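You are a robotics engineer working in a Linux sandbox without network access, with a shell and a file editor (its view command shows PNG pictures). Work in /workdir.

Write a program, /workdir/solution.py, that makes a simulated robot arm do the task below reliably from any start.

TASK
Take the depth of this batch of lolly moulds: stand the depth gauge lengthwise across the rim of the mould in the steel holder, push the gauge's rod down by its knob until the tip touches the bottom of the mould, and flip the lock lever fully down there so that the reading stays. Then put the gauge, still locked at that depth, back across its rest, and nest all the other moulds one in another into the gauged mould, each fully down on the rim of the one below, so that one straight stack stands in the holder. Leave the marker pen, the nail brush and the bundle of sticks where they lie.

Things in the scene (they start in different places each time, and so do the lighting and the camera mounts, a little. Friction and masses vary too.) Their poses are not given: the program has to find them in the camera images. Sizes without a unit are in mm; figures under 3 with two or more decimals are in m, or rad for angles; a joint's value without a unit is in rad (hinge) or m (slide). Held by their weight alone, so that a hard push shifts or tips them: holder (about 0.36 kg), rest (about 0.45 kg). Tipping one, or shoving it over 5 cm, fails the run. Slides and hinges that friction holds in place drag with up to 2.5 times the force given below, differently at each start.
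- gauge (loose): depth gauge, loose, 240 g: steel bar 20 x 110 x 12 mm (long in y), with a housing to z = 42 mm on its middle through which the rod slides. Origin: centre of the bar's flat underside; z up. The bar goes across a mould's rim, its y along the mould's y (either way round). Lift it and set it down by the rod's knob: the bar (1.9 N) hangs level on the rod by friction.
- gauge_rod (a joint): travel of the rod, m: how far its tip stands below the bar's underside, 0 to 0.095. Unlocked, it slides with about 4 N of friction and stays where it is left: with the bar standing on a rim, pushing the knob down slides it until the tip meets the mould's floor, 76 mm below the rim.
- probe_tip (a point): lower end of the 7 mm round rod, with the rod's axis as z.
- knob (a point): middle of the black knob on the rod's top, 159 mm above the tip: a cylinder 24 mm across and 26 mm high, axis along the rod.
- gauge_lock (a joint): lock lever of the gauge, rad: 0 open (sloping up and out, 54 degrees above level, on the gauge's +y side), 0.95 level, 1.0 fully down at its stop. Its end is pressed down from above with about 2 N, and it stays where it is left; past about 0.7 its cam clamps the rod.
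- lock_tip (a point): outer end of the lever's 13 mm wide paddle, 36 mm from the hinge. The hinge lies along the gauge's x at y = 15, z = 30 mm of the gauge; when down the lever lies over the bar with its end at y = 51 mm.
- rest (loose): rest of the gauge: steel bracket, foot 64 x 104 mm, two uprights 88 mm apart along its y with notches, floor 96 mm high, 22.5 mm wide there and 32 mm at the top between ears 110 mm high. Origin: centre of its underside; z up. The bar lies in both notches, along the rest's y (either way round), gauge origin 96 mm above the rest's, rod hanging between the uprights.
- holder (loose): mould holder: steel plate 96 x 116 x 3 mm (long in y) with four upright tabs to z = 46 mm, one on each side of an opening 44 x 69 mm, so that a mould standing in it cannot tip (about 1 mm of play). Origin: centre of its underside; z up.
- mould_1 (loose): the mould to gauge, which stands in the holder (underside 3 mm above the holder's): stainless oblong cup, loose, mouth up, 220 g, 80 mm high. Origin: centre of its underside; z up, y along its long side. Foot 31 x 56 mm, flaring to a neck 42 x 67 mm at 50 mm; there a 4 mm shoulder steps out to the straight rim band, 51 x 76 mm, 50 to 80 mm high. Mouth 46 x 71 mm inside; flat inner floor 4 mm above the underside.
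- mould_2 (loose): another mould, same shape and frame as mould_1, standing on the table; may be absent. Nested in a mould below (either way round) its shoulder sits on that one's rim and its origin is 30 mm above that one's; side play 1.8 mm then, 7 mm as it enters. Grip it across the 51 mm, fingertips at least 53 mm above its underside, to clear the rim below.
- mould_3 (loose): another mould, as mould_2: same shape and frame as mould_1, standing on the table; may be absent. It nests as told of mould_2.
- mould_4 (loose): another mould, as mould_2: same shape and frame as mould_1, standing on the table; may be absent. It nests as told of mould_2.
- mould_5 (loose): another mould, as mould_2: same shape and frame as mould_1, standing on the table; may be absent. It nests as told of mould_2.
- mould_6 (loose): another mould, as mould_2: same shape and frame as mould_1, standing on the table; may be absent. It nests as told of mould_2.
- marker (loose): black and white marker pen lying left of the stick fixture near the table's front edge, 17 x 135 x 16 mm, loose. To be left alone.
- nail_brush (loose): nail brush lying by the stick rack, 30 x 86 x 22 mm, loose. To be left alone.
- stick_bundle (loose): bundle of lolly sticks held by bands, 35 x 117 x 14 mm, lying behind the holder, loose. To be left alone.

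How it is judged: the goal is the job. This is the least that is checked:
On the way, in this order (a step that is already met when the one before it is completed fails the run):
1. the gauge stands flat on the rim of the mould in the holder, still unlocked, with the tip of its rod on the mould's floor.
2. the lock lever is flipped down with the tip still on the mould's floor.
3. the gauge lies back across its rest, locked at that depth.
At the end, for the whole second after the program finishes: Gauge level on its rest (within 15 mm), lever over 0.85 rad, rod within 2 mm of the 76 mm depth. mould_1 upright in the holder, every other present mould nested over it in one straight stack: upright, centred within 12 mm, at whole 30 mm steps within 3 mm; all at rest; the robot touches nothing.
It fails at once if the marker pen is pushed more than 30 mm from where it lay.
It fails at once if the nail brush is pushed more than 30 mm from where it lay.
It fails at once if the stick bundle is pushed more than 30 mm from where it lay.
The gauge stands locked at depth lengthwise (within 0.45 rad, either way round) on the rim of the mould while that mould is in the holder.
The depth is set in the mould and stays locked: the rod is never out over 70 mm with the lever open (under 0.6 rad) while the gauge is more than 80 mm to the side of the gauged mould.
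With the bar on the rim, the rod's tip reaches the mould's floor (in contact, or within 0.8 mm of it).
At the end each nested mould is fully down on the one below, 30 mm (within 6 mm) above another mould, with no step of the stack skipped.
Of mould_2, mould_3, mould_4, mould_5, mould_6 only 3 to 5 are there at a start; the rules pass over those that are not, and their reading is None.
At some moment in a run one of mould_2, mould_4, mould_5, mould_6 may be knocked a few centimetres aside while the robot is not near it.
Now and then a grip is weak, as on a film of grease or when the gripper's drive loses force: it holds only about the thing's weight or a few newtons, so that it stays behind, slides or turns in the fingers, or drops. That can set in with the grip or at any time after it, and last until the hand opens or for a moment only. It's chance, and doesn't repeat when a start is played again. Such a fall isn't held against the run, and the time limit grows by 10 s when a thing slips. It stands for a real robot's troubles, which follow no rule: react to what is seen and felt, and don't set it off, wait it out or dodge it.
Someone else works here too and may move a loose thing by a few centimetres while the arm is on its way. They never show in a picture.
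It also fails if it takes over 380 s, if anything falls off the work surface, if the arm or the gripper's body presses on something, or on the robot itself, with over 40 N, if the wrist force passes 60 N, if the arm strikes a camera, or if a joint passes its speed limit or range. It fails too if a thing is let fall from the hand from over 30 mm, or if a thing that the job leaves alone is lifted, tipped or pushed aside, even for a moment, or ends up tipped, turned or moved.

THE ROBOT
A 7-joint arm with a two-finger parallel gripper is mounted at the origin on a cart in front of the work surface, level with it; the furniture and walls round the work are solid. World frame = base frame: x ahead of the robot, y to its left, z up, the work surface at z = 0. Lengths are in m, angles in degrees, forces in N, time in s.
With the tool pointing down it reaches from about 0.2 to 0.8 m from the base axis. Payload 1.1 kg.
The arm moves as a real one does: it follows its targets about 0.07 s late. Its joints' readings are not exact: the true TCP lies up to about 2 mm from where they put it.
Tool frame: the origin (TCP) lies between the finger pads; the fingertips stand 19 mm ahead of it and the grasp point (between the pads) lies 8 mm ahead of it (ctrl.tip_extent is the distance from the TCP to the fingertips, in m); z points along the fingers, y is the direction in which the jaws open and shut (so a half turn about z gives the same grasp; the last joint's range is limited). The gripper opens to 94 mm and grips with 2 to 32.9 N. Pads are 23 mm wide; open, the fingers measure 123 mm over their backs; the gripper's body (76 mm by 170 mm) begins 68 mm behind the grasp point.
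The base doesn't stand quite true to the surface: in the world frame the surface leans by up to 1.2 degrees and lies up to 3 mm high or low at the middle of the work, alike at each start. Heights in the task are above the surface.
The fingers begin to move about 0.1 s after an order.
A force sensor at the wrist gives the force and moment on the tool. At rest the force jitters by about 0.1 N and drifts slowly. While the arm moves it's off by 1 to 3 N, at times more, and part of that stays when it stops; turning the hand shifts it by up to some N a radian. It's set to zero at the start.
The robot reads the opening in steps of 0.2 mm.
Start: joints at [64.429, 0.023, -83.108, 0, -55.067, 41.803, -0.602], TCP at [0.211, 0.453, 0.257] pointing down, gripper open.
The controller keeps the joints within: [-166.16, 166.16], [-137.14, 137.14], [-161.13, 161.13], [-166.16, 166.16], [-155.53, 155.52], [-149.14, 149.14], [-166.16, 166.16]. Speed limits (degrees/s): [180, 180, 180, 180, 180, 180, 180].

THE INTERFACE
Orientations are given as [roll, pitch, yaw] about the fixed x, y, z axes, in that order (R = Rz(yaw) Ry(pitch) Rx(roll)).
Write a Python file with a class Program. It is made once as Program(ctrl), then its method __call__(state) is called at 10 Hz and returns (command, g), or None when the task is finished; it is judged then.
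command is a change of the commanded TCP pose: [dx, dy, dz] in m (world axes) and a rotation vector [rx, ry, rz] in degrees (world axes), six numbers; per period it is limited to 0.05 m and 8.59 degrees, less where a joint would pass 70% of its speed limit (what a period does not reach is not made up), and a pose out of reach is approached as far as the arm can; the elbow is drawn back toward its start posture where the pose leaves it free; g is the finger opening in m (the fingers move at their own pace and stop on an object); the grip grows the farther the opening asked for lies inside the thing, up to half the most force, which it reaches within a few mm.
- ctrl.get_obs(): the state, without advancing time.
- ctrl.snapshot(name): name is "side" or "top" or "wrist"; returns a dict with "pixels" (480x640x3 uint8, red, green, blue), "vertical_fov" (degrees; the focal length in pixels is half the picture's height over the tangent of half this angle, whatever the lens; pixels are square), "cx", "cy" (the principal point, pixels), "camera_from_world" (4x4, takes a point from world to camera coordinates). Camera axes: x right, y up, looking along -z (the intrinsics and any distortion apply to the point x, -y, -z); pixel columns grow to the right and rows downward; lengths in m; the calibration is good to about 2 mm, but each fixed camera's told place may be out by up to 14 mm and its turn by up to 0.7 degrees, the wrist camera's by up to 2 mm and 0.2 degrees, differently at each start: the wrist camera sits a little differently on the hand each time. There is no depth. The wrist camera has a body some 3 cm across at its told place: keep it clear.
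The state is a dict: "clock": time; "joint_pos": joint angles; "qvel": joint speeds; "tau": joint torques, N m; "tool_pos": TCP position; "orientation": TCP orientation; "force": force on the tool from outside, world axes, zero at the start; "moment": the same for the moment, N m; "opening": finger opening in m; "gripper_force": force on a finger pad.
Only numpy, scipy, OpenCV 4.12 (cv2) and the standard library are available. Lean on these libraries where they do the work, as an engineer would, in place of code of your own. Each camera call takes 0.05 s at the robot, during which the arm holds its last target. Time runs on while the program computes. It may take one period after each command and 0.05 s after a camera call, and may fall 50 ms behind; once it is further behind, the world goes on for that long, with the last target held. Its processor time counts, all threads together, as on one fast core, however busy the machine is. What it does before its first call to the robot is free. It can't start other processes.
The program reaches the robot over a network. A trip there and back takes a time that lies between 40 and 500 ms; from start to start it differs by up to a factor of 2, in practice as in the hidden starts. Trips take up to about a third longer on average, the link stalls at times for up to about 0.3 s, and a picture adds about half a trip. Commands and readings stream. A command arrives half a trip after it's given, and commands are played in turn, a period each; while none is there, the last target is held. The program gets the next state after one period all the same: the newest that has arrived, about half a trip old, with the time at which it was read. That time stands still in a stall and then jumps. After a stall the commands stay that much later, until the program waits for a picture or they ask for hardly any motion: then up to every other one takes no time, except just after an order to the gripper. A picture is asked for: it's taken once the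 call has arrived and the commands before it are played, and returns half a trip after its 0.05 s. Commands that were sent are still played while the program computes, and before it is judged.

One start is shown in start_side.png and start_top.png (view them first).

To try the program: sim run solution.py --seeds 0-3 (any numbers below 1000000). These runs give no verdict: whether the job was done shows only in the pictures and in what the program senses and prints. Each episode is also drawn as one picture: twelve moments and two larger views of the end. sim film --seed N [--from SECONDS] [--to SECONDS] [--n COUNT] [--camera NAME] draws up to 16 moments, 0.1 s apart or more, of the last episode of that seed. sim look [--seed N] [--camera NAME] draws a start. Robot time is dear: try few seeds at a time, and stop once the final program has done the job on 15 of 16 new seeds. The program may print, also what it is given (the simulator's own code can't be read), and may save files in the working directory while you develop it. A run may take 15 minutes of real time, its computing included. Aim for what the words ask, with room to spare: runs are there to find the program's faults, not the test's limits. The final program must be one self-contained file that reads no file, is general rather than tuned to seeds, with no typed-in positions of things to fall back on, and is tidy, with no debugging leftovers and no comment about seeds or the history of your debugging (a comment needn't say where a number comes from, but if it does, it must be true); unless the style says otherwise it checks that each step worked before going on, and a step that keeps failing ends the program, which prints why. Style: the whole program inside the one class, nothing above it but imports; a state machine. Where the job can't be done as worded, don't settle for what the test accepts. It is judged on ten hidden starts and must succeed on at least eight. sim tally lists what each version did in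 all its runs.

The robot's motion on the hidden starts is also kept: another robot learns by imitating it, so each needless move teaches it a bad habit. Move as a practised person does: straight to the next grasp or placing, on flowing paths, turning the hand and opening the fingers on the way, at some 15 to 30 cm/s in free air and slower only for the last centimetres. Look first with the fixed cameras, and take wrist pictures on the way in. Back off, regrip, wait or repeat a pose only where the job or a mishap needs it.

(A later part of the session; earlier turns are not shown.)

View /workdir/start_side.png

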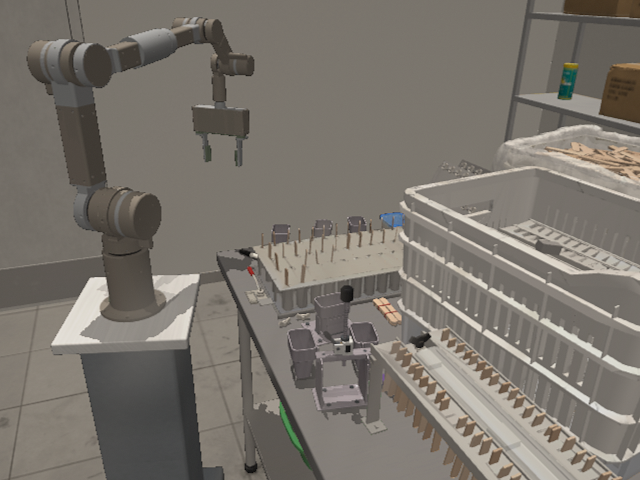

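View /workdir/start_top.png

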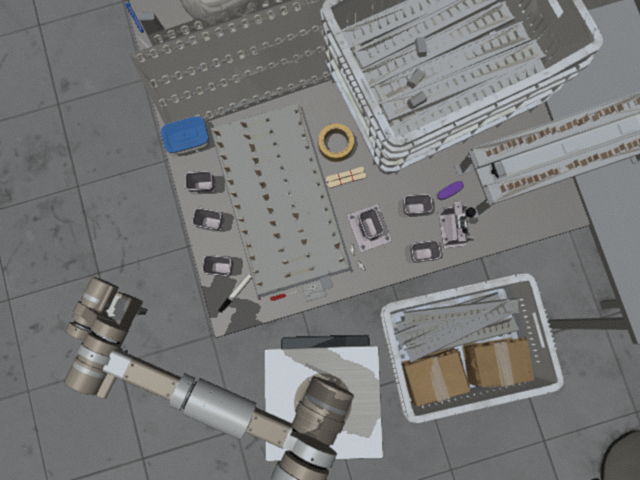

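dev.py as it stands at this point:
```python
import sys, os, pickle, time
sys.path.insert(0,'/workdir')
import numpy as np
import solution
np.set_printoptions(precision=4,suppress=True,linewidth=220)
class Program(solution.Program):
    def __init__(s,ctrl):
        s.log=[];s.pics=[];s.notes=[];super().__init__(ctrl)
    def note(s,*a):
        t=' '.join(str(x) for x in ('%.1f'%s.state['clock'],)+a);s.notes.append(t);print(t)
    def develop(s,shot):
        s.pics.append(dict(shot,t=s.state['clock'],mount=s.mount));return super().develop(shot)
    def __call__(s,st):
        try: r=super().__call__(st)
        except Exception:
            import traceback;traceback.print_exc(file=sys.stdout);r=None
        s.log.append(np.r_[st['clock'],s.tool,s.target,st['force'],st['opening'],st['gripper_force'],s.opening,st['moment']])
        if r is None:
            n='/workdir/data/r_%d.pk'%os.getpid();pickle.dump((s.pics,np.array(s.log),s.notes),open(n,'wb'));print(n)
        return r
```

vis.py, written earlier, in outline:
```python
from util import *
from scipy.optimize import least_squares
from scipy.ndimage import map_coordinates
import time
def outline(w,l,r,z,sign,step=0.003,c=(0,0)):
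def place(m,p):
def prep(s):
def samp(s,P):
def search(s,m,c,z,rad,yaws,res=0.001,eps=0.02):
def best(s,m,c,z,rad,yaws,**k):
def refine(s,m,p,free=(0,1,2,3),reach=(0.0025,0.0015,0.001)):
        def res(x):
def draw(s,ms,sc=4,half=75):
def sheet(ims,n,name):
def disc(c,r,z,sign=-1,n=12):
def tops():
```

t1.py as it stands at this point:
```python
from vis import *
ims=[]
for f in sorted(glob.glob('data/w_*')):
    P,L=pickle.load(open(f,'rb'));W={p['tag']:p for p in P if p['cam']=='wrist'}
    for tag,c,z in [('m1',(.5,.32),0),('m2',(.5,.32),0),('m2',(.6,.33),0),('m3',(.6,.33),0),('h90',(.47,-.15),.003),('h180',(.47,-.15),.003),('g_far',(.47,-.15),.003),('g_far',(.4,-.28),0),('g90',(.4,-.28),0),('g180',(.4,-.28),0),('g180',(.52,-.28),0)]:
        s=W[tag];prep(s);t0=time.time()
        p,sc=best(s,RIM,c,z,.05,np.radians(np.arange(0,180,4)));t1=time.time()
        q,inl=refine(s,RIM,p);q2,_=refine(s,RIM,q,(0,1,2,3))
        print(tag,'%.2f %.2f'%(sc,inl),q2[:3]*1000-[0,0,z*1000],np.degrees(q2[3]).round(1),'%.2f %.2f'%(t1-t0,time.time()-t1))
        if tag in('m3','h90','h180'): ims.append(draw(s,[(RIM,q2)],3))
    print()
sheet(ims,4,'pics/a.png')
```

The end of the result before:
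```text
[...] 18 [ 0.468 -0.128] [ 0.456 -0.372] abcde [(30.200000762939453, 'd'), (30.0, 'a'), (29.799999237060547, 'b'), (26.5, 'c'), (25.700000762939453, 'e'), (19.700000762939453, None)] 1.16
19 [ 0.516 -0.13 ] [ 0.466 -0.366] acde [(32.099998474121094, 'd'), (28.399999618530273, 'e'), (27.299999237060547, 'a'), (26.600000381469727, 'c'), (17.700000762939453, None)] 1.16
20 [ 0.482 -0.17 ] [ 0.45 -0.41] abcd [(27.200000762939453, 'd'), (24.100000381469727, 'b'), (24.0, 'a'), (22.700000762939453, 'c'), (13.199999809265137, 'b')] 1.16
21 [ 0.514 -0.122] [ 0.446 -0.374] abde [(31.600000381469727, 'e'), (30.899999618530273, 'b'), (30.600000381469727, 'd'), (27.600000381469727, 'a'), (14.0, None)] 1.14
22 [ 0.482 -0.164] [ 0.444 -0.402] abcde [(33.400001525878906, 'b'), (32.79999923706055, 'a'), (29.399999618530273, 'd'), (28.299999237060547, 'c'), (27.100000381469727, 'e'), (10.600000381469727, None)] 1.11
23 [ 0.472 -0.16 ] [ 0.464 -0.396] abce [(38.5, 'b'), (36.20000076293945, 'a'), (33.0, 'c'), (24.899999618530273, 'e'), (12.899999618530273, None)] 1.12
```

```bash
cd /workdir; sim run dev.py --seeds 0
```

```text
seed 0: ran (82.39 s, 2.3 s of it while the program computed)
  peaks (forces smoothed over 0.04 s; joint_speed as a share of its limit): {'wrist_N': 22.39, 'joint_speed': 0.48}; upsets: ['mould_2 knocked at 47.8 s']
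  printed:
    0.0 survey
    0.6 merit 30.71934 [0.52   0.296  0.     0.1309]
    0.6 merit 30.23179 [0.634  0.316  0.     0.2618]
    0.6 merit 28.56557 [ 0.41   -0.288   0.      3.0107]
    0.6 merit 27.924925 [0.41  0.292 0.    0.   ]
    0.6 merit 26.090973 [ 0.538  -0.28    0.      3.0107]
    0.6 merit 10.40362 [ 0.646  -0.104   0.      0.2618]
    0.6 0.32085 [ 0.502  -0.162   0.003   1.4399] [ 0.466 -0.394  0.096  1.309] [[ 0.52    0.296   0.      0.1309]
     [ 0.634   0.316   0.      0.2618]
     [ 0.41   -0.288   0.      3.0107]
     [ 0.41    0.292   0.      0.    ]
     [ 0.538  -0.28    0.      3.0107]]
    0.6 take_gauge
    6.4 the gauge 0.60/0.45 fit 0.76 0.78 [ 0.4634 -0.3952  0.096   1.3386] d [-2.6164 -1.1991  0.     29.5596] free [ 0.0586  0.1964  1.007  -0.3323]
    6.4 travel 0.021371061425461253 0.81018436
    8.4 close [ 0.4639 -0.395   0.2405 -1.8029] [ 0.4634 -0.3952  0.2396 -1.803 ] 0.023166 16.441437900066376
    8.4 stand_gauge
    10.2 the mould in the holder 0.47/0.30 fit 0.83 0.83 [ 0.4976 -0.1617  0.003   1.4191] d [ -4.4178   0.2646   0.     -20.8105] free [-0.078  -0.0796 -0.855  -0.6736]
    10.2 the gauge in the hand 0.84/0.84 fit 0.65 0.66 [ 0.498  -0.2121  0.1396  1.4311] d [  1.3755   0.1895   0.     -11.1242] free [-0.0312 -0.1064 -0.3987 -0.3549]
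    14.0 press [ 0.4986 -0.162   0.176  -1.7114] [ 0.4967 -0.1616  0.1703 -1.7113] 0.16685300370215042 [-2.677   1.5329 22.3223]
    14.0 lock_gauge
    14.8 the gauge on the mould 0.75/0.32 fit 0.64 0.69 [ 0.4976 -0.1615  0.083   1.4283] d [-0.0124  0.186   0.      9.2004] free [0.0588 0.2051 0.6604 1.8557]
    14.8 travel 0.07153170257215731 0.8832888
    14.8 lever 1 -0.05000000000000002 [3.7799 4.4038]
    18.3 press [ 0.4921 -0.1597  0.1323 -1.7111] [ 0.492  -0.1604  0.1278 -1.7113] 0.128 [-6.3823  0.3881 17.4106]
    19.6 the gauge on the mould 0.71/0.33 fit 0.60 0.61 [ 0.4979 -0.1614  0.083   1.4145] d [  0.3678   0.1364   0.     -13.762 ] free [ 0.0153  0.048   0.2448 -0.3099]
    19.6 travel 0.07125269135949437 0.87376994
    19.6 lever 1 0.9249999999999997 [3.6643 4.4051]
    20.8 close [ 0.4986 -0.1608  0.1749 -1.7267] [ 0.4979 -0.1614  0.172  -1.7271] 0.023166 16.459708213806152
    20.8 return_gauge
    23.1 the rest 0.79/0.39 fit 0.78 0.78 [ 0.4662 -0.3976  0.      1.3307] d [ 2.7971 -2.3837  0.     -7.8999] free [-0.1248 -0.2152 -1.1967 -0.1748]
    23.1 the gauge in the hand 0.61/0.61 fit 0.59 0.69 [ 0.4632 -0.3924  0.1874  1.3427] d [-0.1075 -0.1061  0.      3.4627] free [0.0742 1.7439 4.4569 2.527 ]
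    25.7 press [ 0.4669 -0.3972  0.1862 -1.815 ] [ 0.467  -0.3969  0.1835 -1.814 ] 0.1818805092883015 [-2.4936  0.8305  5.4252]
    26.0 take_mould
    27.7 a mould 0.93/0.34 fit 1.00 1.00 [ 0.5341 -0.28    0.      3.0923] d [-3.8554 -0.024   0.     81.5749] free [0.03   0.0467 0.2051 0.0629]
    29.6 close [ 0.5345 -0.28    0.0749 -1.6198] [ 0.5341 -0.28    0.074  -1.6201] 0.050885999999999994 16.42941176891327
    29.6 nest_mould
    32.4 the stack 0.59/0.26 fit 0.73 0.73 [ 0.4974 -0.1595  0.003   1.4122] d [-0.1377  2.2314  0.     -6.8558] free [ 0.0309 -0.1006  0.2052  0.3077]
    35.7 press [ 0.4979 -0.1596  0.1079  2.9836] [ 0.4975 -0.1598  0.1041 -3.2999] 0.10185884182137564 [-2.7622  1.4591 12.4696]
    36.0 take_mould
    38.4 a mould 0.81/0.32 fit 0.95 0.94 [ 0.4065 -0.2905  0.      2.9793] d [ -3.5206  -2.5115   0.     -31.3815] free [ 0.0853  0.1754  0.6533 -0.1944]
    40.3 close [ 0.4069 -0.2902  0.0748 -1.7331] [ 0.4065 -0.2905  0.074  -1.7331] 0.050885999999999994 16.439234912395477
    40.3 nest_mould
    42.9 the stack 0.54/0.26 fit 0.69 0.70 [ 0.4973 -0.1595  0.033   1.4112] d [-0.1412 -0.0212  0.     -1.0372] free [ 0.0433 -0.1873  0.3703  0.8369]
    46.1 press [ 0.4983 -0.1595  0.1377  2.9827] [ 0.4976 -0.16    0.1334 -3.3013] 0.13183781435801578 [-3.5135  0.5749 14.1236]
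    46.4 take_mould
    49.1 a mould 0.79/0.35 fit 0.94 0.94 [0.5108 0.2953 0.     0.1009] d [ -9.2238  -0.7361   0.     -29.9535] free [-0.0325 -0.0536 -0.2898  0.0898]
    51.0 close [ 0.5111  0.2958  0.0748 -1.469 ] [ 0.5108  0.2953  0.074  -1.4699] 0.050885999999999994 16.444251537322998
    51.0 nest_mould
    54.0 the stack 0.71/0.29 fit 0.90 0.91 [ 0.4941 -0.1585  0.063   1.4117] d [-3.2469  1.0116  0.      0.5371] free [0.1942 0.1021 0.5472 0.5253]
    56.5 press [ 0.4947 -0.1597  0.1717  2.981 ] [ 0.4945 -0.1589  0.1676 -3.2998] 0.16181392239080555 [-2.9339 -1.179  11.8394]
    56.8 take_mould
    59.5 a mould 0.96/0.35 fit 1.00 1.00 [0.4004 0.2889 0.     0.0688] d [-9.6019 -3.1116  0.     68.8431] free [0.0541 0.1022 0.3916 0.2573]
    61.5 close [ 0.4006  0.2896  0.0748 -1.5014] [ 0.4004  0.2889  0.074  -1.502 ] 0.050885999999999994 16.432431042194366
    61.5 nest_mould
    64.3 the stack 0.79/0.28 fit 0.90 0.90 [ 0.4945 -0.159   0.093   1.4103] d [ 0.403  -0.5243  0.     -1.4766] free [0.1299 0.072  0.3924 0.4586]
    67.5 press [ 0.4961 -0.1593  0.1978  2.9817] [ 0.4951 -0.1594  0.1934 -3.3016] 0.19183231210071322 [-3.0714 -0.2143 14.8064]
    67.8 take_mould
    70.7 a mould 0.90/0.35 fit 0.94 0.96 [0.6232 0.316  0.     0.1759] d [-10.797   -0.0433   0.     -85.9087] free [-0.0776 -0.1951 -0.8681  0.2123]
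    72.7 close [ 0.6235  0.3166  0.0748 -1.3946] [ 0.6232  0.316   0.074  -1.3949] 0.050885999999999994 16.443877816200256
    72.7 nest_mould
    75.8 the stack 0.79/0.27 fit 0.92 0.96 [ 0.495  -0.1587  0.123   1.4091] d [ 0.5358  0.3473  0.     -1.1486] free [0.1815 0.091  0.5201 0.2644]
    78.8 press [ 0.4964 -0.1593  0.2283  2.9799] [ 0.4955 -0.1592  0.2246 -3.303 ] 0.2218042156262938 [-2.6088 -1.6007 12.1061]
    79.2 take_mould
    79.2 finish
    80.6 the stack 0.45/0.29 fit 0.71 0.71 [ 0.495  -0.159   0.153   1.4071] d [ 0.0285 -0.3028  0.     -2.0218] free [ 0.1963 -0.1251  0.7875 -0.5222]
    done: gauge locked on its rest, 5 moulds nested
    /workdir/data/r_1688.pk
seed 0 drawn, picture: /workdir/pics/film_29_0.png
1 run
```

View /workdir/pics/film_29_0.png

```bash
cd /workdir; cat > sh.py <<'E'
from vis import *
import sys
P,L,N=pickle.load(open('data/r_%s.pk'%sys.argv[1],'rb'))
if sys.argv[2]=='p':
    ims=[]
    for i in map(int,sys.argv[3].split(',')):
        a=(np.clip(P[i]['pixels']/255.,0,1)**.7*255).astype('u1');cv2.putText(a,'%d t=%.1f'%(i,P[i]['t']),(5,20),0,.6,(255,0,0),2);ims.append(a)
    sheet(ims,3,'pics/a.png')
else:
    for r in L:
        if float(sys.argv[2])<=r[0]<=float(sys.argv[3]): print('%.2f'%r[0],(r[1:4]*1000).round(1),(r[5:8]*1000).round(1),r[9:12].round(1),'%.1f %.1f %.0f'%(r[12]*1000,r[13],r[14]*1000),r[15:].round(2))
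E
python3 sh.py 1688 p 2,3,4,5,6,8,10,12,17; python3 sh.py 1688 7.3 21; python3 sh.py 1688 33.5 36.5
```

View /workdir/pics/a.png

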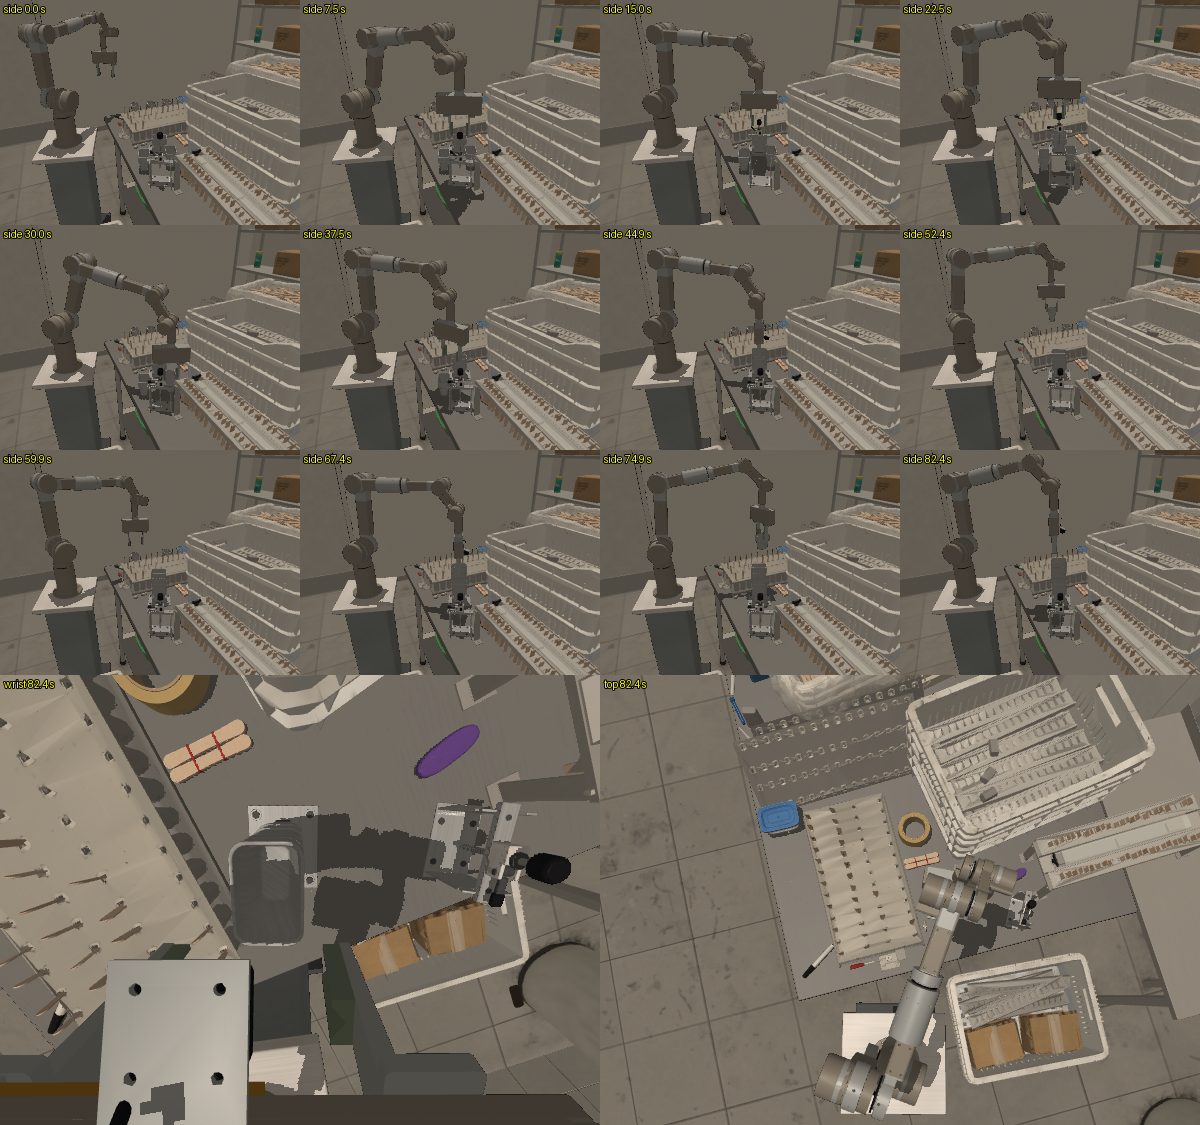

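```text
7.30 [ 460.9 -398.7  266.1] [ 463.4 -395.2  241.5] [-0.5 -0.2 -0.7] 50.1 0.0 50 [-0.01  0.02 -0.  ]
7.39 [ 461.9 -397.2  259. ] [ 463.4 -395.2  239.8] [-0.6  0.5  1.1] 50.1 0.0 50 [-0.    0.02  0.  ]
7.49 [ 462.8 -396.1  252. ] [ 463.4 -395.2  239.6] [-0.3  0.6  0.6] 50.1 0.0 50 [-0.    0.01 -0.01]
7.59 [ 463.1 -395.4  245.7] [ 463.4 -395.2  239.6] [-0.2  0.3 -0.7] 50.1 0.0 12 [0.   0.01 0.  ]
7.69 [ 463.3 -394.9  241.8] [ 463.4 -395.2  239.6] [-0.5  0.6 -0.2] 50.1 0.0 12 [0.01 0.01 0.01]
7.79 [ 463.5 -394.8  240.5] [ 463.4 -395.2  239.6] [-0.1  0.6 -0.4] 50.1 0.0 12 [0.02 0.02 0.02]
7.89 [ 463.7 -394.8  240.4] [ 463.4 -395.2  239.6] [ 0.   0.4 -0.1] 50.1 0.0 12 [-0.    0.01  0.  ]
8.00 [ 463.7 -394.8  240.4] [ 463.4 -395.2  239.6] [-0.1  0.4 -0.2] 40.4 0.0 12 [0.01 0.01 0.  ]
8.10 [ 463.9 -395.   240.5] [ 463.4 -395.2  239.6] [-0.   0.6 -0.9] 23.2 16.5 12 [-0.    0.02 -0.01]
8.19 [ 463.9 -395.   240.5] [ 463.4 -395.2  239.6] [ 0.3  0.5 -0.2] 23.2 16.4 12 [ 0.01 -0.03 -0.01]
8.29 [ 463.9 -395.   240.5] [ 463.4 -395.2  239.6] [ 0.3  0.3 -0.3] 23.2 16.4 12 [-0.01 -0.03 -0.02]
8.39 [ 463.9 -395.   240.5] [ 463.4 -395.2  241.3] [ 0.2  0.2 -0.1] 23.2 16.4 12 [-0.   -0.02 -0.01]
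8.50 [ 463.9 -395.   240.5] [ 463.4 -395.2  246.3] [ 0.3  0.3 -0.2] 23.2 16.4 12 [-0.01 -0.03 -0.01]
8.59 [ 463.9 -395.   240.5] [ 463.4 -395.2  254.6] [ 0.2  0.3 -0.2] 23.2 16.4 12 [-0.01 -0.02 -0.02]
8.69 [ 463.9 -395.   240.5] [ 463.4 -395.1  264.6] [ 0.2  0.3 -0.1] 23.2 16.4 12 [ 0.   -0.03 -0.01]
8.79 [ 463.7 -394.8  240.5] [ 464.2 -390.6  272.9] [ 1.6 -0.2  0.3] 23.2 16.5 12 [-0.12 -0.31 -0.02]
8.89 [ 462.4 -393.7  243.2] [ 466.6 -377.1  277.8] [-0.9 -0.5 -3.6] 23.2 16.4 12 [-0.06  0.06 -0.  ]
8.99 [ 462.8 -393.9  252.9] [ 470.5 -354.9  279.5] [-0.8 -0.9 -1.7] 23.2 16.4 12 [-0.    0.03  0.  ]
9.09 [ 463.7 -394.2  265. ] [ 475.2 -328.3  279.5] [-1.3 -1.4 -1.6] 23.2 16.4 12 [-0.07  0.01 -0.  ]
9.19 [ 464.9 -389.3  274. ] [ 479.9 -301.8  279.5] [-0.3 -2.1 -2.8] 23.2 16.4 12 [-0.17  0.05  0.  ]
9.29 [ 468.5 -376.1  282.7] [ 484.6 -275.2  279.5] [ 0.3 -1.6 -2.2] 23.2 16.4 12 [-0.19  0.   -0.  ]
9.39 [ 472.4 -353.   285.1] [ 489.3 -249.   279.5] [-2.  -0.9 -1.4] 23.2 16.4 12 [-0.03  0.05 -0.01]
9.45 [ 475.  -337.4  285.1] [ 493.  -227.7  279.5] [-0.2  0.1 -1.3] 23.2 16.4 12 [-0.04  0.03  0.  ]
9.59 [ 481.6 -298.9  285.1] [ 495.2 -215.3  279.5] [ 1.6 -0.6 -1.3] 23.2 16.4 12 [-0.01  0.03  0.01]
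9.69 [ 485.9 -274.1  285.3] [ 495.9 -211.3  279.5] [-0.1 -0.2 -2.6] 23.2 16.4 12 [0.06 0.08 0.01]
9.79 [ 497.  -209.6  282. ] [ 496.  -208.8  279.5] [-0.9  0.9 -2.3] 23.2 16.4 12 [ 0.01 -0.01 -0.01]
10.39 [ 496.9 -209.5  281.5] [ 496.1 -201.3  279.5] [-0.3  0.3 -2.6] 23.2 16.4 12 [-0.02  0.02 -0.  ]
10.49 [ 496.8 -209.5  281.3] [ 496.3 -188.8  279.5] [-0.3  0.1 -2.5] 23.2 16.4 12 [-0.    0.01 -0.  ]
10.60 [ 496.7 -209.5  280.9] [ 496.5 -175.5  278.1] [ 0.   0.1 -2.1] 23.2 16.4 12 [-0.01  0.01  0.  ]
10.69 [ 496.  -208.1  279.3] [ 496.6 -166.5  273.3] [ 0.4 -1.1 -1.8] 23.2 16.4 12 [-0.11  0.02  0.01]
10.79 [ 495.7 -200.1  278.5] [ 496.7 -162.4  264.6] [-2.2 -2.  -2.2] 23.2 16.4 12 [-0.09  0.03 -0.  ]
10.89 [ 496.1 -186.9  279. ] [ 496.7 -161.6  253.4] [ 0.3 -0.6 -2.5] 23.2 16.4 12 [-0.    0.02  0.  ]
10.99 [ 496.7 -173.5  278. ] [ 496.7 -161.6  243. ] [-0.5  0.4 -2.6] 23.2 16.4 12 [ 0.09  0.02 -0.  ]
11.09 [ 497.1 -164.6  273. ] [ 496.7 -161.6  235. ] [-0.2 -0.5 -2.3] 23.2 16.4 12 [ 0.07  0.01 -0.  ]
11.20 [ 496.  -160.4  262.2] [ 496.7 -161.6  229. ] [-1.5  1.4 -3.3] 23.2 16.4 12 [ 0.03 -0.01  0.01]
11.29 [ 495.1 -159.8  252. ] [ 496.7 -161.6  224. ] [-1.6 -0.4 -2.8] 23.2 16.4 12 [-0.01  0.06  0.  ]
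11.39 [ 495.9 -160.1  243.1] [ 496.7 -161.6  219. ] [-0.6  0.  -2.9] 23.2 16.4 12 [-0.01  0.01  0.01]
11.49 [ 496.2 -160.7  236.6] [ 496.7 -161.6  214. ] [-0.7  0.4 -4.2] 23.2 16.4 12 [-0.02  0.03  0.01]
11.59 [ 496.7 -161.   231.5] [ 496.7 -161.6  209. ] [-0.7  0.6 -2.2] 23.2 16.4 12 [0.01 0.01 0.  ]
11.70 [ 497.3 -161.2  225.9] [ 496.7 -161.6  204. ] [-0.5 -0.4  4.8] 23.2 16.4 12 [ 0.04  0.22 -0.  ]
11.79 [ 497.7 -161.4  222. ] [ 496.7 -161.6  199. ] [-1.  -0.1  4.9] 23.2 16.5 12 [0.08 0.34 0.01]
11.89 [ 497.7 -161.4  216.3] [ 496.7 -161.6  194. ] [-0.2 -0.8  4.2] 23.2 16.5 12 [0.06 0.25 0.01]
11.99 [ 497.6 -161.4  210.3] [ 496.7 -161.6  189. ] [-0.2  0.   4.5] 23.2 16.4 12 [ 0.04  0.16 -0.  ]
12.10 [ 497.5 -161.4  204.3] [ 496.7 -161.6  184.1] [-0.1  0.1  4.4] 23.2 16.4 12 [0.04 0.08 0.02]
12.19 [ 497.4 -161.4  199.5] [ 496.7 -161.6  180. ] [-0.  -0.3  4.6] 23.2 16.4 12 [0.04 0.02 0.01]
12.28 [ 497.4 -161.4  194.8] [ 496.7 -161.6  177.6] [-0.2  0.6  4.5] 23.2 16.4 12 [ 0.02 -0.01  0.02]
12.40 [ 497.3 -161.4  188.9] [ 496.7 -161.6  176.9] [-0.6  0.4  4.2] 23.2 16.4 12 [ 0.02 -0.07  0.  ]
12.49 [ 497.2 -161.4  184.5] [ 496.7 -161.6  176.3] [0.4 0.9 4.7] 23.2 16.4 12 [ 0.01 -0.14  0.01]
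12.60 [ 497.1 -161.4  180.2] [ 496.7 -161.6  175.7] [1.1 0.7 4.9] 23.2 16.5 12 [ 0.01 -0.22  0.02]
12.69 [ 497.1 -161.4  178.2] [ 496.7 -161.6  175.1] [ 0.6 -0.1  4.4] 23.2 16.5 12 [ 0.   -0.24  0.  ]
12.80 [ 497.1 -161.4  177.5] [ 496.7 -161.6  174.5] [0.8 0.4 4.7] 23.2 16.5 12 [ 0.02 -0.22  0.01]
12.90 [ 497.1 -161.4  177.1] [ 496.7 -161.6  173.9] [0.9 0.2 4.7] 23.2 16.5 12 [ 0.   -0.22  0.01]
12.99 [ 497.2 -161.5  176.7] [ 496.7 -161.6  173.3] [ 0.9 -0.2  7. ] 23.2 16.5 12 [ 0.03 -0.19  0.02]
13.09 [ 497.4 -161.6  176.6] [ 496.7 -161.6  172.7] [0.9 0.3 8.2] 23.2 16.4 12 [ 0.05 -0.1   0.01]
13.19 [ 497.6 -161.6  176.6] [ 496.7 -161.6  172.1] [ 0.6  0.4 10.1] 23.2 16.4 12 [ 0.09 -0.02  0.01]
13.29 [ 497.8 -161.7  176.5] [ 496.7 -161.6  171.5] [ 0.2  0.2 10.5] 23.2 16.5 12 [ 0.1  -0.01  0.  ]
13.39 [ 498.  -161.7  176.4] [ 496.7 -161.6  170.9] [ 0.   0.5 13.5] 23.2 16.5 12 [0.16 0.1  0.01]
13.49 [ 498.2 -161.8  176.3] [ 496.7 -161.6  170.3] [-0.8  1.  15.2] 23.2 16.5 12 [0.22 0.15 0.02]
13.60 [ 498.3 -161.9  176.2] [ 496.7 -161.6  170.3] [-1.2  1.2 16.9] 23.2 16.5 12 [0.26 0.19 0.01]
13.70 [ 498.4 -161.9  176.1] [ 496.7 -161.6  170.3] [-1.7  1.3 19.3] 23.2 16.5 12 [0.29 0.32 0.01]
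13.80 [ 498.5 -161.9  176.1] [ 496.7 -161.6  170.3] [-2.3  1.2 21.2] 23.2 16.5 12 [0.32 0.35 0.02]
13.89 [ 498.6 -162.   176. ] [ 496.7 -161.6  170.3] [-2.6  1.5 22.2] 23.2 16.5 12 [0.34 0.44 0.02]
14.00 [ 498.6 -162.   176. ] [ 496.7 -161.6  170.3] [-2.7  1.5 22.3] 23.2 16.5 50 [0.33 0.46 0.02]
14.10 [ 498.6 -162.   176. ] [ 496.7 -161.6  170.3] [-2.8  1.5 22.4] 23.2 16.5 50 [0.32 0.44 0.02]
14.20 [ 498.6 -162.   176. ] [ 496.7 -161.6  170.3] [-2.7  1.5 22.3] 23.2 16.5 50 [0.32 0.46 0.03]
14.29 [ 498.6 -162.   176. ] [ 496.7 -161.6  170.3] [-2.7  1.6 22.3] 23.2 16.5 50 [0.33 0.45 0.02]
14.39 [ 495.5 -161.   168.9] [ 497.3 -161.7  169.7] [-0.8 -0.4 -0.7] 31.5 0.0 50 [-0.01  0.06 -0.01]
14.93 [ 495.6 -161.   168.9] [ 498.3 -161.6  167.9] [-0.4 -0.  -0.1] 50.1 0.0 50 [-0.01  0.02 -0.02]
15.04 [ 495.6 -161.   168.9] [ 499.1 -161.6  164.9] [-0.5 -0.  -0.1] 50.1 0.0 50 [-0.    0.02  0.  ]
15.13 [ 495.6 -161.   168.9] [ 498.7 -161.4  161.2] [-0.6  0.1  0.1] 50.1 0.0 50 [-0.01  0.01 -0.01]
15.24 [ 495.8 -161.1  167.8] [ 497.3 -161.2  157.5] [-0.2  0.3 -0.1] 50.1 0.0 50 [-0.    0.03 -0.01]
15.33 [ 497.  -161.5  166.1] [ 495.9 -161.   154. ] [-0.8  0.2 -0.5] 50.1 0.0 50 [-0.    0.01 -0.01]
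15.43 [ 498.8 -162.1  164.5] [ 494.6 -160.8  150.7] [-0.2 -0.2 -0.1] 50.1 0.0 50 [-0.01  0.02  0.  ]
15.53 [ 498.9 -162.2  161.8] [ 493.7 -160.7  147.7] [-0.8 -0.3 -0. ] 50.1 0.0 50 [-0.02  0.03  0.  ]
15.63 [ 496.5 -161.5  157.7] [ 492.9 -160.6  144.9] [-3.2  0.   6.1] 50.1 3.0 50 [0.09 0.87 0.02]
15.73 [ 494.1 -160.6  152.8] [ 492.3 -160.5  142.3] [-2.4  0.7  4.6] 50.1 2.2 50 [0.09 0.76 0.02]
15.83 [ 492.9 -160.2  148.7] [ 492.  -160.4  140.2] [-3.1  0.7  3.3] 50.1 1.8 50 [0.08 0.7  0.  ]
15.93 [ 493.8 -160.6  145.5] [ 492.  -160.4  138.8] [-0.1  0.3 -0.6] 50.1 0.0 50 [ 0.   -0.01 -0.  ]
16.04 [ 493.2 -160.3  142.5] [ 492.  -160.4  138.2] [ 1.6 -0.1  1.9] 50.1 1.0 50 [ 0.04 -0.02 -0.01]
16.14 [ 492.8 -160.2  141.1] [ 492.  -160.4  138. ] [-0.1  0.4  2.2] 50.1 1.2 50 [ 0.02  0.06 -0.01]
16.24 [ 492.6 -160.2  140.3] [ 492.  -160.4  137.4] [-0.3  0.1  2.1] 50.1 1.1 50 [ 0.02  0.08 -0.01]
16.33 [ 492.4 -160.1  139.4] [ 492.  -160.4  136.8] [-0.6  0.1  1.9] 50.1 0.9 50 [ 0.01  0.09 -0.  ]
16.40 [ 492.3 -160.1  139.1] [ 492.  -160.4  136.2] [-1.1 -0.1  2.1] 50.1 1.0 50 [-0.    0.11  0.01]
16.54 [ 492.2 -160.1  138.8] [ 492.  -160.4  135.6] [-1.   0.2  2.2] 50.1 1.1 50 [0.02 0.15 0.01]
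16.63 [ 492.2 -160.   138.6] [ 492.  -160.4  135. ] [-1.   0.3  2.5] 50.1 1.2 50 [ 0.03  0.19 -0.  ]
16.73 [ 492.1 -160.   138.2] [ 492.  -160.4  134.4] [-1.2  0.6  2.2] 50.1 1.1 50 [0.02 0.22 0.  ]
16.83 [ 492.  -160.   137.8] [ 492.  -160.4  133.8] [-1.4  0.4  2. ] 50.1 1.1 50 [0.02 0.27 0.01]
16.93 [ 492.  -160.   137.3] [ 492.  -160.4  133.2] [-1.4  0.   2.1] 50.1 1.1 50 [0.03 0.33 0.02]
17.04 [ 492.1 -160.   136.9] [ 492.  -160.4  132.6] [-1.6  0.   2.5] 50.1 1.1 50 [ 0.05  0.3  -0.01]
17.13 [ 492.1 -160.   136.7] [ 492.  -160.4  132. ] [-2.   0.5  2.7] 50.1 1.1 50 [0.06 0.38 0.01]
17.24 [ 492.1 -160.   136.2] [ 492.  -160.4  131.4] [-2.3  0.3  2.4] 50.1 1.1 50 [ 0.06  0.46 -0.01]
17.33 [ 492.2 -160.1  135.9] [ 492.  -160.4  130.8] [-2.3  0.4  2.1] 50.1 1.1 50 [0.07 0.45 0.  ]
17.43 [ 492.4 -159.8  135.4] [ 492.  -160.4  130.2] [-2.6 -0.   1.9] 50.1 1.2 50 [ 0.04  0.48 -0.  ]
17.54 [ 492.3 -159.7  133.9] [ 492.  -160.4  129.6] [-2.6  0.1  1.8] 50.1 1.3 50 [ 0.03  0.51 -0.  ]
17.64 [ 492.2 -159.7  132.9] [ 492.  -160.4  129. ] [-3.4  0.1  5. ] 50.1 2.9 50 [0.04 0.77 0.02]
17.73 [ 492.2 -159.7  132.8] [ 492.  -160.4  128.4] [-4.   0.1  6.5] 50.1 3.6 50 [0.05 0.84 0.01]
17.83 [ 492.2 -159.7  132.7] [ 492.  -160.4  127.8] [-4.5  0.3  8.9] 50.1 4.9 50 [0.1  1.07 0.01]
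17.93 [ 492.2 -159.7  132.6] [ 492.  -160.4  127.8] [-5.3  0.5  9.7] 50.1 5.0 50 [0.13 1.22 0.01]
18.04 [ 492.2 -159.7  132.5] [ 492.  -160.4  127.8] [-5.4  0.4 11.4] 50.1 6.0 50 [0.13 1.29 0.02]
18.13 [ 492.1 -159.7  132.4] [ 492.  -160.4  127.8] [-6.2  0.5 16. ] 50.1 8.3 50 [0.21 1.62 0.01]
18.23 [ 492.1 -159.7  132.3] [ 492.  -160.4  127.8] [-6.6  0.4 16.7] 50.1 8.5 50 [0.21 1.68 0.01]
18.34 [ 492.1 -159.7  132.3] [ 492.1 -160.4  129.5] [-6.4  0.4 17.4] 50.1 9.1 50 [0.22 1.71 0.  ]
18.44 [ 492.1 -159.7  132.3] [ 492.6 -160.5  134.4] [-6.6  0.6 16.8] 50.1 8.6 50 [0.23 1.69 0.01]
18.53 [ 492.1 -159.7  132.3] [ 493.5 -160.6  142.7] [-6.5  0.5 17.3] 50.1 8.9 50 [0.22 1.71 0.01]
18.63 [ 492.1 -159.7  132.3] [ 494.5 -160.8  152.7] [-6.6  0.5 16.5] 50.1 8.5 50 [0.21 1.69 0.01]
18.73 [ 492.1 -159.7  132.3] [ 495.4 -160.9  161.7] [-6.4  0.6 17.4] 50.1 8.9 50 [0.21 1.71 0.01]
18.83 [ 492.  -159.7  132.4] [ 496.  -161.   168.1] [-3.6  0.4 10.8] 50.1 5.8 50 [0.06 0.93 0.01]
18.94 [ 492.6 -159.8  135.7] [ 496.4 -161.1  171.3] [ 0.   0.3 -0.9] 50.1 0.0 50 [-0.    0.   -0.01]
19.04 [ 493.1 -159.9  144.5] [ 496.4 -161.1  172. ] [-1.1 -0.4 -0.2] 50.1 0.0 50 [-0.01  0.03  0.01]
19.14 [ 496.6 -160.9  172.3] [ 496.7 -161.1  172. ] [-1.1 -0.5  0.3] 50.1 0.0 50 [-0.    0.02 -0.01]
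19.72 [ 496.5 -160.8  172.4] [ 497.2 -161.2  172. ] [-0.6  0.2 -0. ] 50.1 0.0 50 [0.   0.03 0.01]
19.81 [ 496.5 -160.8  172.5] [ 497.7 -161.4  172. ] [-0.3  0.2 -0.2] 50.1 0.0 50 [ 0.    0.02 -0.  ]
19.91 [ 496.4 -160.8  172.5] [ 497.9 -161.4  172. ] [-0.5  0.1 -0.2] 50.1 0.0 50 [-0.    0.01  0.  ]
20.02 [ 496.9 -161.   173.2] [ 497.9 -161.4  172. ] [-0.5  0.4 -0.5] 50.1 0.0 12 [0.01 0.02 0.  ]
20.10 [ 497.4 -161.1  174. ] [ 497.9 -161.4  172. ] [-0.2  0.  -0.2] 50.1 0.0 12 [0.01 0.02 0.  ]
20.21 [ 497.8 -161.3  174.7] [ 497.9 -161.4  172. ] [-0.6  0.4  0. ] 50.1 0.0 12 [-0.    0.03  0.  ]
20.31 [ 498.  -161.3  175. ] [ 497.9 -161.4  172. ] [-0.5  0.4 -0.2] 50.1 0.0 12 [0.01 0.03 0.01]
20.41 [ 498.  -161.3  175. ] [ 497.9 -161.4  172. ] [-0.6  0.3 -0.2] 40.4 0.0 12 [ 0.01  0.02 -0.  ]
20.52 [ 498.1 -161.   175. ] [ 497.9 -161.4  172. ] [-0.3 -0.2  0.3] 23.2 16.5 12 [-0.03 -0.03  0.  ]
20.61 [ 498.4 -160.8  174.9] [ 497.9 -161.4  172. ] [-0.3 -0.3  3.1] 23.2 16.5 12 [-0.1   0.11 -0.01]
20.72 [ 498.5 -160.8  174.9] [ 497.9 -161.4  172. ] [-1.2 -0.5  6.2] 23.2 16.5 12 [-0.11  0.25 -0.02]
20.81 [ 498.6 -160.8  174.9] [ 497.9 -161.4  174.5] [-1.4 -0.4  6.3] 23.2 16.5 12 [-0.09  0.27 -0.01]
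20.92 [ 498.6 -160.8  174.9] [ 497.9 -161.4  182. ] [-1.5 -0.3  6.4] 23.2 16.5 12 [-0.09  0.28 -0.02]
33.59 [ 496.7 -158.7  183.6] [ 497.5 -159.8  149. ] [ 1.2 -1.3 -1.9] 50.9 16.4 39 [-0.02 -0.    0.01]
33.69 [ 497.6 -159.1  176.1] [ 497.5 -159.8  141. ] [ 1.3 -0.7 -1.6] 50.9 16.4 39 [-0.02 -0.02  0.01]
33.79 [ 497.5 -159.2  166.8] [ 497.5 -159.8  133.5] [ 2.1 -1.9 -1.3] 50.9 16.4 39 [-0.02 -0.01  0.01]
33.90 [ 497.5 -159.2  156.9] [ 497.5 -159.8  126.8] [ 1.5 -1.7 -1.5] 50.9 16.4 39 [-0.04 -0.01  0.01]
33.99 [ 497.5 -159.3  149.1] [ 497.5 -159.8  121.2] [ 1.1 -1.6 -1.8] 50.9 16.4 39 [-0.03 -0.01  0.01]
34.10 [ 497.6 -159.3  140.2] [ 497.5 -159.8  116.1] [ 1.  -1.1 -1.5] 50.9 16.4 39 [-0.01 -0.02  0.01]
34.20 [ 497.5 -159.4  132.7] [ 497.5 -159.8  112.1] [ 1.  -1.3 -2.9] 50.9 16.4 39 [-0.02 -0.01  0.01]
34.29 [ 497.5 -159.4  126.7] [ 497.5 -159.8  109.6] [ 0.8 -1.  -2.4] 50.9 16.4 39 [-0.02 -0.01  0.02]
34.39 [ 497.6 -159.5  121.2] [ 497.5 -159.8  108.9] [ 0.4 -1.5 -2.7] 50.9 16.4 39 [-0.03 -0.03  0.02]
34.50 [ 497.6 -159.5  116. ] [ 497.5 -159.8  108.3] [ 1.1 -0.8 -1.8] 50.9 16.4 39 [-0.03 -0.01  0.01]
34.58 [ 497.5 -159.5  112.7] [ 497.5 -159.8  107.7] [ 0.8 -1.4 -2.4] 50.9 16.4 39 [-0.03 -0.01  0.01]
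34.69 [ 497.5 -159.5  110.2] [ 497.5 -159.8  107.1] [ 0.8 -0.8 -1.7] 50.9 16.4 39 [-0.01 -0.01  0.01]
34.79 [ 497.6 -159.6  109.5] [ 497.5 -159.8  106.5] [ 1.1 -0.6 -1.8] 50.9 16.4 39 [-0.03 -0.02  0.02]
34.90 [ 497.8 -159.6  109.1] [ 497.5 -159.8  105.9] [ 0.7 -0.7 -1.9] 50.9 16.4 39 [-0.03 -0.01  0.01]
34.99 [ 497.7 -159.6  108.6] [ 497.5 -159.8  105.3] [ 1.  -0.9 -2.4] 50.9 16.4 39 [-0.01 -0.01  0.01]
35.09 [ 497.7 -159.6  108. ] [ 497.5 -159.8  104.7] [ 0.9 -0.4  0.8] 50.9 16.4 39 [0.18 0.   0.02]
35.18 [ 497.7 -159.6  108. ] [ 497.5 -159.8  104.1] [0.1 0.2 1.4] 50.9 16.4 39 [0.26 0.1  0.04]
35.29 [ 497.8 -159.6  108. ] [ 497.5 -159.8  104.1] [-0.8  1.1  6.6] 50.9 16.4 39 [0.56 0.24 0.05]
35.40 [ 497.8 -159.6  108. ] [ 497.5 -159.8  104.1] [-1.6  1.6  9.1] 50.9 16.4 39 [0.72 0.39 0.05]
35.50 [ 497.8 -159.6  108. ] [ 497.5 -159.8  104.1] [-2.1  1.9 11.3] 50.9 16.4 39 [0.8  0.5  0.05]
35.59 [ 497.9 -159.6  107.9] [ 497.5 -159.8  104.1] [-2.8  1.4 12.4] 50.9 16.4 39 [0.69 0.65 0.03]
35.69 [ 497.9 -159.6  107.9] [ 497.5 -159.8  104.1] [-2.8  1.5 12.5] 50.9 16.4 72 [0.68 0.66 0.04]
35.79 [ 497.9 -159.6  107.9] [ 497.5 -159.8  104.1] [-2.8  1.6 12.5] 50.9 16.4 72 [0.67 0.65 0.04]
35.89 [ 497.9 -159.6  107.9] [ 497.5 -159.8  104.1] [-2.8  1.6 12.5] 50.9 16.4 72 [0.68 0.66 0.04]
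36.00 [ 497.9 -159.6  107.9] [ 497.5 -159.8  106.6] [-2.9  1.5 12.6] 50.9 16.4 72 [0.67 0.66 0.02]
36.09 [ 499.1 -160.1  106.3] [ 497.5 -159.8  114.1] [ 1.2 -1.  -0.3] 59.2 0.0 72 [-0.05 -0.03  0.01]
36.19 [ 498.1 -159.8  104.6] [ 497.5 -159.8  126.6] [ 0.9 -0.8 -0.2] 70.3 0.0 72 [-0.02 -0.02  0.02]
36.29 [ 498.  -159.8  104.4] [ 496.6 -161.2  140. ] [ 1.4 -0.8 -0.1] 71.9 0.0 72 [-0.02 -0.03  0.01]
36.39 [ 497.1 -159.4  104.4] [ 493.7 -165.9  150. ] [ 0.7 -0.8 -0.4] 72.1 0.0 72 [-0.03 -0.03  0.02]
36.49 [ 494.  -158.4  107.8] [ 488.6 -174.4  155.9] [ 0.7 -1.3 -1.3] 72.1 0.0 72 [-0.01  0.    0.02]
```

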